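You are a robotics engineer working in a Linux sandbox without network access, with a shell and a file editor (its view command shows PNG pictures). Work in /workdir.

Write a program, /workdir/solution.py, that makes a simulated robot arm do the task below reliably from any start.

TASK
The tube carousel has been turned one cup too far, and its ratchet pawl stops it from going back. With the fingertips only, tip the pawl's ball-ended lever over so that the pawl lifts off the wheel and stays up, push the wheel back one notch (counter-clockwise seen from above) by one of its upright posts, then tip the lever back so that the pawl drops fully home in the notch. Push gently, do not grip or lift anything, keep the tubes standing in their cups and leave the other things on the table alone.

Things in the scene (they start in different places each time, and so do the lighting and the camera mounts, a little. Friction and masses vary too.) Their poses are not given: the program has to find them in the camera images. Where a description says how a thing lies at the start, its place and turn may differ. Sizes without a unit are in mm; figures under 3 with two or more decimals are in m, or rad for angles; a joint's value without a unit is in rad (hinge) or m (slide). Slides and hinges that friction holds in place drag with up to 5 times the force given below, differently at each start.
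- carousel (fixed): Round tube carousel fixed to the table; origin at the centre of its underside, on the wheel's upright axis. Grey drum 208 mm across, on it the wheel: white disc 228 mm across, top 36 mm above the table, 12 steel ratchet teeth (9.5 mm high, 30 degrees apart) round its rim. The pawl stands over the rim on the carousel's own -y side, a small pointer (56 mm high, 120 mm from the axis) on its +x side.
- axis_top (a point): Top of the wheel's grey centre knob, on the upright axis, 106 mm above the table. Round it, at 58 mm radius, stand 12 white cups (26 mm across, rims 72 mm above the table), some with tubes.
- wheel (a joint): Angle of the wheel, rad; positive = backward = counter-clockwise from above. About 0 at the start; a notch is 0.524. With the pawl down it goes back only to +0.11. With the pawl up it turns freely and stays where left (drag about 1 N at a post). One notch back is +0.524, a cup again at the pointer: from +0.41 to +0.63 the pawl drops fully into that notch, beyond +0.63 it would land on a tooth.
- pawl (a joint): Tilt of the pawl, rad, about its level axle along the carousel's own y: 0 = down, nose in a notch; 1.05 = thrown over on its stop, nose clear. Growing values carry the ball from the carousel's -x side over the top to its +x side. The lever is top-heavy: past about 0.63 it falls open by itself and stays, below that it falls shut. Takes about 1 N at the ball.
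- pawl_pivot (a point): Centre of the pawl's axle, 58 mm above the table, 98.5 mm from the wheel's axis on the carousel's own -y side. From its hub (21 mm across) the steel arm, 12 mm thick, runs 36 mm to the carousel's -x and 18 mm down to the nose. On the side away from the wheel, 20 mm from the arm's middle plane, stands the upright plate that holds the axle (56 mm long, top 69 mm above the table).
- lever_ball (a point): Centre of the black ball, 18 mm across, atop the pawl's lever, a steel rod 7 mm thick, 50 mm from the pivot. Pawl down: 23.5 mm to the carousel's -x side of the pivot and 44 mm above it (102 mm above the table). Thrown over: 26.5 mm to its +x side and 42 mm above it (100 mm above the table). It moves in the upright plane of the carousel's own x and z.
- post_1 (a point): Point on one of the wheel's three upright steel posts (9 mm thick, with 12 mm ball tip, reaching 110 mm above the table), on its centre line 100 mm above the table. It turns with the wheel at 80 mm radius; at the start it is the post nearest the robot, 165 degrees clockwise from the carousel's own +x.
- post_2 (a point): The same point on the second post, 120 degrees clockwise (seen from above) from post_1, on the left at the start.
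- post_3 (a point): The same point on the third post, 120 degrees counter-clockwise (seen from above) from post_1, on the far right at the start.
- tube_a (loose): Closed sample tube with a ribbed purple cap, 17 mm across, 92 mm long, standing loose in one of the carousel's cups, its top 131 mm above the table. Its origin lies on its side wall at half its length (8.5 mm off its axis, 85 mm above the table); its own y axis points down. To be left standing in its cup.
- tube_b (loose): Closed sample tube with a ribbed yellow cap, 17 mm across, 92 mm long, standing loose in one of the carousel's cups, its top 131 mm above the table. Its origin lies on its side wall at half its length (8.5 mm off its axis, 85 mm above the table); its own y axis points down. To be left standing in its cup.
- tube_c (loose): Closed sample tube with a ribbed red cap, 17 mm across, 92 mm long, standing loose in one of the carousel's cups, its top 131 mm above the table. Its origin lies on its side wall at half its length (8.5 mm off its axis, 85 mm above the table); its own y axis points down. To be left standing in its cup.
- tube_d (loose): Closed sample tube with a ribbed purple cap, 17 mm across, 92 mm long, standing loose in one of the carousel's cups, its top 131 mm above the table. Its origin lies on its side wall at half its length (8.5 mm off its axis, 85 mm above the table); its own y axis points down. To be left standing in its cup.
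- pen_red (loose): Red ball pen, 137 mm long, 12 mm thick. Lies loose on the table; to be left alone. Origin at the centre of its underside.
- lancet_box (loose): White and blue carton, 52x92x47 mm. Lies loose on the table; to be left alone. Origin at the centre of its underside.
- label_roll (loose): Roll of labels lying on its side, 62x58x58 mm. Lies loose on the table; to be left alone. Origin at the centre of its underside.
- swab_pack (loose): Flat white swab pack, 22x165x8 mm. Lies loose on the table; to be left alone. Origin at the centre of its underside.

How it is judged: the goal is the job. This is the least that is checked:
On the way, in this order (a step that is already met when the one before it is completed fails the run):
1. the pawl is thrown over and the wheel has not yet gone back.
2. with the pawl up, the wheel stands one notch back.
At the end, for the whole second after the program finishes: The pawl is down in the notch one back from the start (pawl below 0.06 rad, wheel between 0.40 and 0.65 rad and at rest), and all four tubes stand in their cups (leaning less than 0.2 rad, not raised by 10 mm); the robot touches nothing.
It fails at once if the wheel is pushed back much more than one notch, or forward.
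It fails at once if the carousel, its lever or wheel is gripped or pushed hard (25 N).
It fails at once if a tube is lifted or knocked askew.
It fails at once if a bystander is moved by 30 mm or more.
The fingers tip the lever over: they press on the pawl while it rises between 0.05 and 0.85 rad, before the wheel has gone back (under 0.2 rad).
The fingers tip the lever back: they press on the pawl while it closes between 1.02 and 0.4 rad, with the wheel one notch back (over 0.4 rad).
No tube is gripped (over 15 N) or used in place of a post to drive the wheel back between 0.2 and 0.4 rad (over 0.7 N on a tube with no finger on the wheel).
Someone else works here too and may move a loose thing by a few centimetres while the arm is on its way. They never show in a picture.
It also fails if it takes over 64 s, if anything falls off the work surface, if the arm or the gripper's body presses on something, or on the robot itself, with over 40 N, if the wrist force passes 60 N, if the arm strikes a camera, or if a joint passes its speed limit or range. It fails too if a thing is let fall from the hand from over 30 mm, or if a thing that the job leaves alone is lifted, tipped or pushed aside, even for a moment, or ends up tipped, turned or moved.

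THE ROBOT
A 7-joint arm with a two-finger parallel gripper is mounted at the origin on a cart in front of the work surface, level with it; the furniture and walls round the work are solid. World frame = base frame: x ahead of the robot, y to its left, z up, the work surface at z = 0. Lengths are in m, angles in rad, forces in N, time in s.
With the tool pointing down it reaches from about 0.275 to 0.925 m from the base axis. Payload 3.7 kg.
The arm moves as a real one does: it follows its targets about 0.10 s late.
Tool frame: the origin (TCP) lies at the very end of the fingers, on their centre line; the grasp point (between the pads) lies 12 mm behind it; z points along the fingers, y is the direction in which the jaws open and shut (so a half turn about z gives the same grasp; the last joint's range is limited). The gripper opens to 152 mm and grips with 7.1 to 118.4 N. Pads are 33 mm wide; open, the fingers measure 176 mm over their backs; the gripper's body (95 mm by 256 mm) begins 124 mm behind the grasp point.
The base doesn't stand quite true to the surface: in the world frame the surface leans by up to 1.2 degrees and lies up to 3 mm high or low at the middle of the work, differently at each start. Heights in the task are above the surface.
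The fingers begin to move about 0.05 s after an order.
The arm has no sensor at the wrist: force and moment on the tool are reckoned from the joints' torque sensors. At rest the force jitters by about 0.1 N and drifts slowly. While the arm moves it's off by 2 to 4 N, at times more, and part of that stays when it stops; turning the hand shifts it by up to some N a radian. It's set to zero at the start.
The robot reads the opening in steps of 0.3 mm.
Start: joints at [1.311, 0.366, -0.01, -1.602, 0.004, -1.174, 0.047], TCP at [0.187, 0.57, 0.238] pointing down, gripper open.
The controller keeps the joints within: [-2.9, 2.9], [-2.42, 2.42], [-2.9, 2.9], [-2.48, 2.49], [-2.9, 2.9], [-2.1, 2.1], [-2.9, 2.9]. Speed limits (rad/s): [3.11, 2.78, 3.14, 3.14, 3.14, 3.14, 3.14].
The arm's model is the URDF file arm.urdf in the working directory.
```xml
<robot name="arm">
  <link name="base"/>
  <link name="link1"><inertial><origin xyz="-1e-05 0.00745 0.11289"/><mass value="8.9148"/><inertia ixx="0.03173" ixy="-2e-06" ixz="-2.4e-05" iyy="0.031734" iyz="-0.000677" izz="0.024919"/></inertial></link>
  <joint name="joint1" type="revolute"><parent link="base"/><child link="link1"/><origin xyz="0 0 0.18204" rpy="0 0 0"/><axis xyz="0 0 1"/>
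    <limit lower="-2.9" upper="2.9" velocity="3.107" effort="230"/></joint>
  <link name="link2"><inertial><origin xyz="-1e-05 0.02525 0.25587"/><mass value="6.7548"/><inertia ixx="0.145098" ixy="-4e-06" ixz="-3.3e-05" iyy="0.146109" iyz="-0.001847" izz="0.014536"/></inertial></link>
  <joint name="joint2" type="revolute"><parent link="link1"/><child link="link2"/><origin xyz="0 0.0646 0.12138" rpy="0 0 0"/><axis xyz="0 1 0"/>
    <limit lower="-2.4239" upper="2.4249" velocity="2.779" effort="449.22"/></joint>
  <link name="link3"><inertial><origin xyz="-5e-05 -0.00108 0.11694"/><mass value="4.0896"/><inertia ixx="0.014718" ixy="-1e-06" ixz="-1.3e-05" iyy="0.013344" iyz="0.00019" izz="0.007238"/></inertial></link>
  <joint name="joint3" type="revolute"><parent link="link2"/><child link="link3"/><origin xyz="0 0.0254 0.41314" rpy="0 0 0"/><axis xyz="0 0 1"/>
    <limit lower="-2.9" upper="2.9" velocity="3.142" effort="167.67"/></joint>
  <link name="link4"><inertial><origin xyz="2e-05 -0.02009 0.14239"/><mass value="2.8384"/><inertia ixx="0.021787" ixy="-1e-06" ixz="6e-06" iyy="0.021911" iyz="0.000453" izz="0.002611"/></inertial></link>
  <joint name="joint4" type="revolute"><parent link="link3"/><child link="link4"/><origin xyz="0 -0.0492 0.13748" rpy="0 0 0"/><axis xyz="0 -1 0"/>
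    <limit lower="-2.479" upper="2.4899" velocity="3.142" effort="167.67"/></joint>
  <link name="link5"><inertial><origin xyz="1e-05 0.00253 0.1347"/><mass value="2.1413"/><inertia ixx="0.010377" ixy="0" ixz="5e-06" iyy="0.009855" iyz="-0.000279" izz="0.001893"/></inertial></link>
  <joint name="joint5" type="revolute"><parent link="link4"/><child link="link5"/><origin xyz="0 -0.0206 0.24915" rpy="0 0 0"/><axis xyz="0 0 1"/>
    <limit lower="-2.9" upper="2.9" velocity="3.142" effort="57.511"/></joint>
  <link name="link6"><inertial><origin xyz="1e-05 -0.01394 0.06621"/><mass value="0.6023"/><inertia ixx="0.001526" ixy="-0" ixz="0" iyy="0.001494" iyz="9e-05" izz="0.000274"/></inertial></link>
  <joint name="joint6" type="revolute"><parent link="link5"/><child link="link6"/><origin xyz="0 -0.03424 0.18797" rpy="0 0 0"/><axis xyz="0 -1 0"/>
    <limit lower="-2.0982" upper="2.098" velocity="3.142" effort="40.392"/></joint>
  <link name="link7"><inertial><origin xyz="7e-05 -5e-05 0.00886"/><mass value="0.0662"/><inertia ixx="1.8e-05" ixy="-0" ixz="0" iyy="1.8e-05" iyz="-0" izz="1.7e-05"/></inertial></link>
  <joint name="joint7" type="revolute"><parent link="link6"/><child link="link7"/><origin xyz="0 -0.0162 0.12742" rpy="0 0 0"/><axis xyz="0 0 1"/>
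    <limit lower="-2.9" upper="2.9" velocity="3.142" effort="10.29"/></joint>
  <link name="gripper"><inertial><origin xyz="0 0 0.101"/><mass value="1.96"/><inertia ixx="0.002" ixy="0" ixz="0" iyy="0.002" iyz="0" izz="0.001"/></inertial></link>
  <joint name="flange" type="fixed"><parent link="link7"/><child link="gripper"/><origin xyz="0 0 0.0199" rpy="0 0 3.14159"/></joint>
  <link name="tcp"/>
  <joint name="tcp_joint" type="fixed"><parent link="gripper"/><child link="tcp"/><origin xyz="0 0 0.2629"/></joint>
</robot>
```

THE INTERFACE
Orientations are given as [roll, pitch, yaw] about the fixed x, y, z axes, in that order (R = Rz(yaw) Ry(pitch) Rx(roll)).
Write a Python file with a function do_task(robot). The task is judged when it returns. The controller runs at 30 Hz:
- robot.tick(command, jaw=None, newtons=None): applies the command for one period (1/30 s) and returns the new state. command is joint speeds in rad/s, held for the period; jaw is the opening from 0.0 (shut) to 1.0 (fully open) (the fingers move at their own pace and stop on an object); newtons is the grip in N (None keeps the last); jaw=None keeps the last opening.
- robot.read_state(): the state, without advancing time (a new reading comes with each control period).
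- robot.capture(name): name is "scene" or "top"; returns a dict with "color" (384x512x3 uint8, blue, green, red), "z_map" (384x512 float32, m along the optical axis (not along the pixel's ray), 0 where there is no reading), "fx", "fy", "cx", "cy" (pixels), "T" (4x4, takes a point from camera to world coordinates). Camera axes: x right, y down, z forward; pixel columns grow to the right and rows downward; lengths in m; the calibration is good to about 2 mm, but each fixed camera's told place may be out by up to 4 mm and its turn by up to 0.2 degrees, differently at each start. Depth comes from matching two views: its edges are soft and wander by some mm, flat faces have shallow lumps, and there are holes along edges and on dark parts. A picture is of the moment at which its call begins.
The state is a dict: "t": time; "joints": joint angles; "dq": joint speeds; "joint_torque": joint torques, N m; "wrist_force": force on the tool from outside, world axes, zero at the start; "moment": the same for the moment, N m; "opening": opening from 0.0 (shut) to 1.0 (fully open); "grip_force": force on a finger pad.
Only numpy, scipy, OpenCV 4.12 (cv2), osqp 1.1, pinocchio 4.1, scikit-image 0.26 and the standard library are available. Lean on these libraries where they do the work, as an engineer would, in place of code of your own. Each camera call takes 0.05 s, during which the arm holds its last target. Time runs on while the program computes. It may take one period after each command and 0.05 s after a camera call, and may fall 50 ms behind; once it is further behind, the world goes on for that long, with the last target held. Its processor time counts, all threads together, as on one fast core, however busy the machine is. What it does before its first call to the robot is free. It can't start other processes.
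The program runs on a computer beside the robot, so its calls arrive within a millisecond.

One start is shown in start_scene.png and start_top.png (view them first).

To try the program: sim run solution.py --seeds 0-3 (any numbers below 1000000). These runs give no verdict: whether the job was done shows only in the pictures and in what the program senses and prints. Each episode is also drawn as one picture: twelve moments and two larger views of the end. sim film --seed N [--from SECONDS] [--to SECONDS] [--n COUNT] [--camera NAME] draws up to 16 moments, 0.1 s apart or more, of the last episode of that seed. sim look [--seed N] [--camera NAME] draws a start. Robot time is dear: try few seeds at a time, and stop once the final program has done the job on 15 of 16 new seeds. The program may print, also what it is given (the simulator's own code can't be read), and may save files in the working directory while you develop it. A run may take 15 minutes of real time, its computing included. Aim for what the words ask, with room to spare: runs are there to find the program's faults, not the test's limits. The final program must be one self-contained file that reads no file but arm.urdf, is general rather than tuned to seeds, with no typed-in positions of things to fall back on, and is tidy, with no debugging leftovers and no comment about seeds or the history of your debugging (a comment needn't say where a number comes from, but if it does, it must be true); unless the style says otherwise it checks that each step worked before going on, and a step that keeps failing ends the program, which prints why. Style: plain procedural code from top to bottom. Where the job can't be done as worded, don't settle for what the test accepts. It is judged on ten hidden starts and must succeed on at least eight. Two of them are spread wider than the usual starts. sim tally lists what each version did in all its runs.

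View /workdir/start_scene.png

View /workdir/start_top.png

```bash
cd /workdir; ls -la; sim --help; cat arm.urdf | head -50; nproc; python3 -c "import matplotlib; print(matplotlib.__version__)"
```

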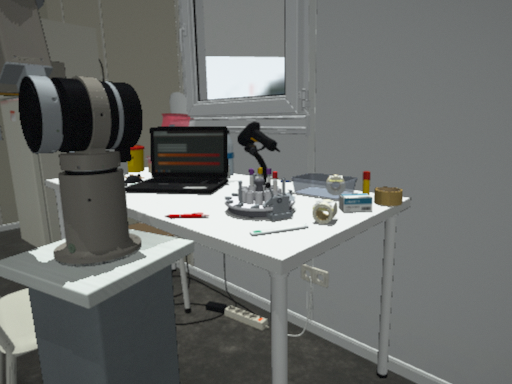

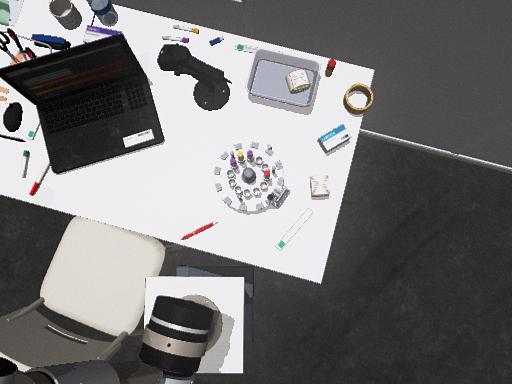

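```text
total 592
drwxr-xr-x  3 agent agent   4096 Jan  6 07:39 .
drwxr-xr-x 23 root  root    4096 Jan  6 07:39 ..
-rw-r--r--  1 agent agent   3485 Jan  1  1970 arm.urdf
drwxr-xr-x  2 agent agent   4096 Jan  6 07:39 pics
-rw-r--r--  1 agent agent 255579 Jan  1  1970 start_scene.png
-rw-r--r--  1 agent agent 329861 Jan  1  1970 start_top.png
usage: sim [-h] {run,look,film,tally} ...

positional arguments:
  {run,look,film,tally}

options:
  -h, --help            show this help message and exit
<robot name="arm">
  <link name="base"/>
  <link name="link1"><inertial><origin xyz="-1e-05 0.00745 0.11289"/><mass value="8.9148"/><inertia ixx="0.03173" ixy="-2e-06" ixz="-2.4e-05" iyy="0.031734" iyz="-0.000677" izz="0.024919"/></inertial></link>
  <joint name="joint1" type="revolute"><parent link="base"/><child link="link1"/><origin xyz="0 0 0.18204" rpy="0 0 0"/><axis xyz="0 0 1"/>
    <limit lower="-2.9" upper="2.9" velocity="3.107" effort="230"/></joint>
  <link name="link2"><inertial><origin xyz="-1e-05 0.02525 0.25587"/><mass value="6.7548"/><inertia ixx="0.145098" ixy="-4e-06" ixz="-3.3e-05" iyy="0.146109" iyz="-0.001847" izz="0.014536"/></inertial></link>
  <joint name="joint2" type="revolute"><parent link="link1"/><child link="link2"/><origin xyz="0 0.0646 0.12138" rpy="0 0 0"/><axis xyz="0 1 0"/>
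    <limit lower="-2.4239" upper="2.4249" velocity="2.779" effort="449.22"/></joint>
  <link name="link3"><inertial><origin xyz="-5e-05 -0.00108 0.11694"/><mass value="4.0896"/><inertia ixx="0.014718" ixy="-1e-06" ixz="-1.3e-05" iyy="0.013344" iyz="0.00019" izz="0.007238"/></inertial></link>
  <joint name="joint3" type="revolute"><parent link="link2"/><child link="link3"/><origin xyz="0 0.0254 0.41314" rpy="0 0 0"/><axis xyz="0 0 1"/>
    <limit lower="-2.9" upper="2.9" velocity="3.142" effort="167.67"/></joint>
  <link name="link4"><inertial><origin xyz="2e-05 -0.02009 0.14239"/><mass value="2.8384"/><inertia ixx="0.021787" ixy="-1e-06" ixz="6e-06" iyy="0.021911" iyz="0.000453" izz="0.002611"/></inertial></link>
  <joint name="joint4" type="revolute"><parent link="link3"/><child link="link4"/><origin xyz="0 -0.0492 0.13748" rpy="0 0 0"/><axis xyz="0 -1 0"/>
    <limit lower="-2.479" upper="2.4899" velocity="3.142" effort="167.67"/></joint>
  <link name="link5"><inertial><origin xyz="1e-05 0.00253 0.1347"/><mass value="2.1413"/><inertia ixx="0.010377" ixy="0" ixz="5e-06" iyy="0.009855" iyz="-0.000279" izz="0.001893"/></inertial></link>
  <joint name="joint5" type="revolute"><parent link="link4"/><child link="link5"/><origin xyz="0 -0.0206 0.24915" rpy="0 0 0"/><axis xyz="0 0 1"/>
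    <limit lower="-2.9" upper="2.9" velocity="3.142" effort="57.511"/></joint>
  <link name="link6"><inertial><origin xyz="1e-05 -0.01394 0.06621"/><mass value="0.6023"/><inertia ixx="0.001526" ixy="-0" ixz="0" iyy="0.001494" iyz="9e-05" izz="0.000274"/></inertial></link>
  <joint name="joint6" type="revolute"><parent link="link5"/><child link="link6"/><origin xyz="0 -0.03424 0.18797" rpy="0 0 0"/><axis xyz="0 -1 0"/>
    <limit lower="-2.0982" upper="2.098" velocity="3.142" effort="40.392"/></joint>
  <link name="link7"><inertial><origin xyz="7e-05 -5e-05 0.00886"/><mass value="0.0662"/><inertia ixx="1.8e-05" ixy="-0" ixz="0" iyy="1.8e-05" iyz="-0" izz="1.7e-05"/></inertial></link>
  <joint name="joint7" type="revolute"><parent link="link6"/><child link="link7"/><origin xyz="0 -0.0162 0.12742" rpy="0 0 0"/><axis xyz="0 0 1"/>
    <limit lower="-2.9" upper="2.9" velocity="3.142" effort="10.29"/></joint>
  <link name="gripper"><inertial><origin xyz="0 0 0.101"/><mass value="1.96"/><inertia ixx="0.002" ixy="0" ixz="0" iyy="0.002" iyz="0" izz="0.001"/></inertial></link>
  <joint name="flange" type="fixed"><parent link="link7"/><child link="gripper"/><origin xyz="0 0 0.0199" rpy="0 0 3.14159"/></joint>
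  <link name="tcp"/>
  <joint name="tcp_joint" type="fixed"><parent link="gripper"/><child link="tcp"/><origin xyz="0 0 0.2629"/></joint>
</robot>4
Traceback (most recent call last):
  File "<string>", line 1, in <module>
    import matplotlib; print(matplotlib.__version__)
    ^^^^^^^^^^^^^^^^^
ModuleNotFoundError: No module named 'matplotlib'
```

```bash
cd /workdir; for c in run look film tally; do sim $c --help; done; ls pics; sim tally
```

```text
usage: sim run [-h] [--seeds SEEDS] [--film] program

positional arguments:
  program

options:
  -h, --help     show this help message and exit
  --seeds SEEDS
  --film
usage: sim look [-h] [--seed SEED] [--camera CAMERA]

options:
  -h, --help       show this help message and exit
  --seed SEED
  --camera CAMERA
usage: sim film [-h] [--seed SEED] [--from START] [--to STOP] [--n N]
                [--camera CAMERA]

options:
  -h, --help       show this help message and exit
  --seed SEED
  --from START
  --to STOP
  --n N
  --camera CAMERA
usage: sim tally [-h] [program]

positional arguments:
  program

options:
  -h, --help  show this help message and exit
no runs yet
```

```bash
cd /workdir; mkdir -p data; cat > grab.py <<'E'
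import numpy as np, pickle, os, time
def do_task(robot):
    s=robot.read_state(); print(s)
    d={'top':[robot.capture('top') for _ in range(4)],'scene':[robot.capture('scene') for _ in range(4)],'s':s}
    n=len(os.listdir('data'))
    fn='data/g_%d.pkl'%int(abs(d['top'][0]['T'][0,3])*1e6)
    pickle.dump(d,open(fn,'wb')); print(fn)
    for k in ('top','scene'):
        c=d[k][0]; print(k,c['fx'],c['fy'],c['cx'],c['cy'],np.round(c['T'],4))
E
sim run grab.py --seeds 0-5; ls data pics
```

```text
seed 0: ran (1.7 s)
  peaks (forces smoothed over 0.04 s; joint_speed as a share of its limit): {'wrist_N': 0.03, 'joint_speed': 0.0}
  printed:
    {'t': 0.0, 'joints': array([ 1.31080088,  0.36686518, -0.00999582, -1.60257114,  0.00403229,
           -1.17369083,  0.04680255]), 'dq': array([-0.00062841, -0.0003422 , -0.00030645, -0.00056425,  0.00024493,
            0.00123115,  0.000279  ]), 'joint_torque': array([-1.06119192e-01, -5.04174911e+01, -2.57146144e+00,  2.11492943e+01,
           -1.16290057e+00, -7.88050311e-02,  2.98819567e-02]), 'wrist_force': array([0., 0., 0.]), 'moment': array([-0.00280853, -0.00181666, -0.00422448]), 'grip_force': 0.0, 'opening': 0.9994228751311647}
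    data/g_216752.pkl
    top 462.5664872997051 462.5664872997051 251.61983855096747 192.66770736181053 [[ 0.004  -0.9885  0.1513  0.2168]
     [-1.     -0.0026  0.0094 -0.2026]
     [-0.0089 -0.1514 -0.9884  1.51  ]
     [ 0.      0.      0.      1.    ]]
    scene 346.0756078975896 346.0756078975896 258.98548301392475 185.90689272093434 [[ 0.4737 -0.1893  0.8601 -0.4761]
     [-0.8798 -0.0569  0.472  -0.7075]
     [-0.0404 -0.9803 -0.1935  0.2892]
     [ 0.      0.      0.      1.    ]]
seed 1: ran (1.7 s)
  peaks (forces smoothed over 0.04 s; joint_speed as a share of its limit): {'wrist_N': 0.03, 'joint_speed': 0.0}
  printed:
    {'t': 0.0, 'joints': array([ 1.31082493,  0.36685563, -0.00999004, -1.60257968,  0.00404002,
           -1.17370051,  0.04679913]), 'dq': array([-5.37811050e-04, -2.35430156e-05,  8.16062389e-04,  5.52828686e-04,
            2.72120911e-04,  6.44018606e-04,  3.13582944e-04]), 'joint_torque': array([-1.20933662e+00, -6.61844409e+01, -2.77159934e+00,  2.14066148e+01,
           -1.20016685e+00,  2.28951923e-02,  2.92389735e-02]), 'wrist_force': array([0., 0., 0.]), 'moment': array([ 0.00416876, -0.00953792,  0.00282189]), 'grip_force': 0.0, 'opening': 0.9994228751311647}
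    data/g_243416.pkl
    top 462.5664872997051 462.5664872997051 251.61983855096747 192.66770736181053 [[-0.0191 -0.9934  0.1127  0.2434]
     [-0.9998  0.0183 -0.0082 -0.1956]
     [ 0.0061 -0.1129 -0.9936  1.5073]
     [ 0.      0.      0.      1.    ]]
    scene 346.0756078975896 346.0756078975896 258.98548301392475 185.90689272093434 [[ 0.4784 -0.1962  0.8559 -0.4559]
     [-0.8781 -0.0948  0.4691 -0.6861]
     [-0.0109 -0.976  -0.2176  0.3114]
     [ 0.      0.      0.      1.    ]]
seed 2: ran (1.7 s)
  peaks (forces smoothed over 0.04 s; joint_speed as a share of its limit): {'wrist_N': 0.04, 'joint_speed': 0.0}
  printed:
    {'t': 0.0, 'joints': array([ 1.3107994 ,  0.36686944, -0.00999942, -1.60256956,  0.00402886,
           -1.17368141,  0.04680035]), 'dq': array([ 0.00052365,  0.00025769,  0.00058903, -0.000931  ,  0.00060576,
            0.00101205,  0.00022901]), 'joint_torque': array([ 8.36160812e-02, -5.06288147e+01, -2.55244321e+00,  2.10975534e+01,
           -1.13828858e+00, -8.82888311e-02, -5.21643371e-03]), 'wrist_force': array([0., 0., 0.]), 'moment': array([ 0.00104989,  0.00547733, -0.00298316]), 'grip_force': 0.0, 'opening': 0.9994228751311647}
    data/g_197612.pkl
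    top 462.5664872997051 462.5664872997051 251.61983855096747 192.66770736181053 [[-0.0288 -0.9882  0.1507  0.1976]
     [-0.9994  0.0316  0.0159 -0.225 ]
     [-0.0205 -0.1501 -0.9885  1.5293]
     [ 0.      0.      0.      1.    ]]
    scene 346.0756078975896 346.0756078975896 258.98548301392475 185.90689272093434 [[ 0.4772 -0.1784  0.8605 -0.4813]
     [-0.8788 -0.0894  0.4688 -0.7103]
     [-0.0067 -0.9799 -0.1994  0.2916]
     [ 0.      0.      0.      1.    ]]
seed 3: ran (1.7 s)
  peaks (forces smoothed over 0.04 s; joint_speed as a share of its limit): {'wrist_N': 0.04, 'joint_speed': 0.0}
  printed:
    {'t': 0.0, 'joints': array([ 1.31077359,  0.36686631, -0.01001952, -1.60257137,  0.00402388,
           -1.17368724,  0.04680057]), 'dq': array([ 8.95347444e-05,  3.58719044e-04, -4.95245152e-04, -9.00374773e-04,
            5.94645888e-05,  4.15887779e-04, -4.60164948e-04]), 'joint_torque': array([ 9.71997086e-01, -6.74174248e+01, -2.06423686e+00,  2.84876340e+01,
           -1.05606137e+00, -5.89451179e-02,  3.62884673e-02]), 'wrist_force': array([0., 0., 0.]), 'moment': array([-0.00277449, -0.00385704, -0.00589808]), 'grip_force': 0.0, 'opening': 0.9994228751311647}
    data/g_188244.pkl
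    top 462.5664872997051 462.5664872997051 251.61983855096747 192.66770736181053 [[-0.0123 -0.9878  0.1555  0.1882]
     [-0.9999  0.0139  0.0089 -0.2131]
     [-0.0109 -0.1554 -0.9878  1.5194]
     [ 0.      0.      0.      1.    ]]
    scene 346.0756078975896 346.0756078975896 258.98548301392475 185.90689272093434 [[ 0.4978 -0.1418  0.8557 -0.4772]
     [-0.8668 -0.1159  0.485  -0.6966]
     [ 0.0304 -0.9831 -0.1806  0.2834]
     [ 0.      0.      0.      1.    ]]
seed 4: ran (1.7 s)
  peaks (forces smoothed over 0.04 s; joint_speed as a share of its limit): {'wrist_N': 0.03, 'joint_speed': 0.0}
  printed:
    {'t': 0.0, 'joints': array([ 1.3108183 ,  0.36685502, -0.00999477, -1.60257731,  0.00403792,
           -1.17370206,  0.046797  ]), 'dq': array([-1.99634712e-04, -3.57513592e-04, -3.51026525e-04,  7.13737731e-04,
            2.29635714e-04, -1.38859031e-03,  5.63054873e-05]), 'joint_torque': array([-6.33746026e-01, -4.94290244e+01, -2.67537428e+00,  2.13902319e+01,
           -1.21140190e+00,  5.37989988e-02, -1.30708681e-02]), 'wrist_force': array([0., 0., 0.]), 'moment': array([ 0.0109552 , -0.00786848,  0.01176463]), 'grip_force': 0.0, 'opening': 0.9994228751311647}
    data/g_237927.pkl
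    top 462.5664872997051 462.5664872997051 251.61983855096747 192.66770736181053 [[-0.0313 -0.9894  0.1415  0.2379]
     [-0.9995  0.0299 -0.0119 -0.1934]
     [ 0.0075 -0.1418 -0.9899  1.5069]
     [ 0.      0.      0.      1.    ]]
    scene 346.0756078975896 346.0756078975896 258.98548301392475 185.90689272093434 [[ 0.4708 -0.2108  0.8567 -0.4608]
     [-0.8822 -0.1156  0.4565 -0.6824]
     [ 0.0028 -0.9707 -0.2404  0.3313]
     [ 0.      0.      0.      1.    ]]
seed 5: ran (1.7 s)
  peaks (forces smoothed over 0.04 s; joint_speed as a share of its limit): {'wrist_N': 0.05, 'joint_speed': 0.0}
  printed:
    {'t': 0.0, 'joints': array([ 1.31080375,  0.36686891, -0.00999492, -1.60257135,  0.00403404,
           -1.1736846 ,  0.04679683]), 'dq': array([-2.61131315e-04, -6.65253932e-04,  8.31238641e-05, -2.67019780e-04,
            3.18813123e-04, -7.41829414e-04, -4.29640098e-04]), 'joint_torque': array([-9.91069494e-02, -5.07909093e+01, -2.64583911e+00,  2.83689603e+01,
           -1.18021591e+00, -1.14442556e-01,  4.30189113e-02]), 'wrist_force': array([0., 0., 0.]), 'moment': array([-0.00092584,  0.00247818,  0.00397255]), 'grip_force': 0.0, 'opening': 0.9994228751311647}
    data/g_194621.pkl
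    top 462.5664872997051 462.5664872997051 251.61983855096747 192.66770736181053 [[-0.0184 -0.9873  0.1576  0.1946]
     [-0.9997  0.0207  0.0133 -0.2245]
     [-0.0164 -0.1573 -0.9874  1.5302]
     [ 0.      0.      0.      1.    ]]
    scene 346.0756078975896 346.0756078975896 258.98548301392475 185.90689272093434 [[ 0.4682 -0.1635  0.8684 -0.4702]
     [-0.8832 -0.0545  0.4659 -0.6828]
     [-0.0289 -0.985  -0.1699  0.2852]
     [ 0.      0.      0.      1.    ]]
6 run
data:
g_188244.pkl
g_194621.pkl
g_197612.pkl
g_216752.pkl
g_237927.pkl
g_243416.pkl

pics:
```

```bash
cd /workdir; cd data; mv g_216752.pkl s0.pkl; mv g_243416.pkl s1.pkl; mv g_197612.pkl s2.pkl; mv g_188244.pkl s3.pkl; mv g_237927.pkl s4.pkl; mv g_194621.pkl s5.pkl; cd ..
cat > v.py <<'E'
import pickle,numpy as np,cv2
def cloud(c):
    z=c['z_map'];v,u=np.indices(z.shape)
    P=np.stack([(u-c['cx'])/c['fx']*z,(v-c['cy'])/c['fy']*z,z],-1)
    return P@c['T'][:3,:3].T+c['T'][:3,3]
ims=[]
for s in range(6):
    d=pickle.load(open(f'data/s{s}.pkl','rb'))
    ims.append(d['top'][0]['color'])
    print(np.abs(d['top'][0]['color'].astype(float)-d['top'][1]['color']).mean(), np.median(np.abs(d['top'][0]['z_map']-d['top'][1]['z_map'])),np.median(np.abs(d['scene'][0]['z_map']-d['scene'][1]['z_map'])))
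cv2.imwrite('o.png',np.vstack([np.hstack(ims[:3]),np.hstack(ims[3:])]))
E
python3 v.py; sim look --seed 0; sim look --seed 0 --camera foo; ls pics
```

View /workdir/o.png

```text
2.539581298828125 0.0047499537 0.00268507
2.6154242621527777 0.004767418 0.0026421547
2.5120103624131946 0.004787922 0.0026981235
2.5389234754774304 0.004841566 0.0026681423
2.4805976019965277 0.0046257973 0.0026082098
2.51401604546441 0.0048809648 0.002621889
picture: /workdir/pics/look_1.png
look_1.png
refused: cameras: scene, top
```

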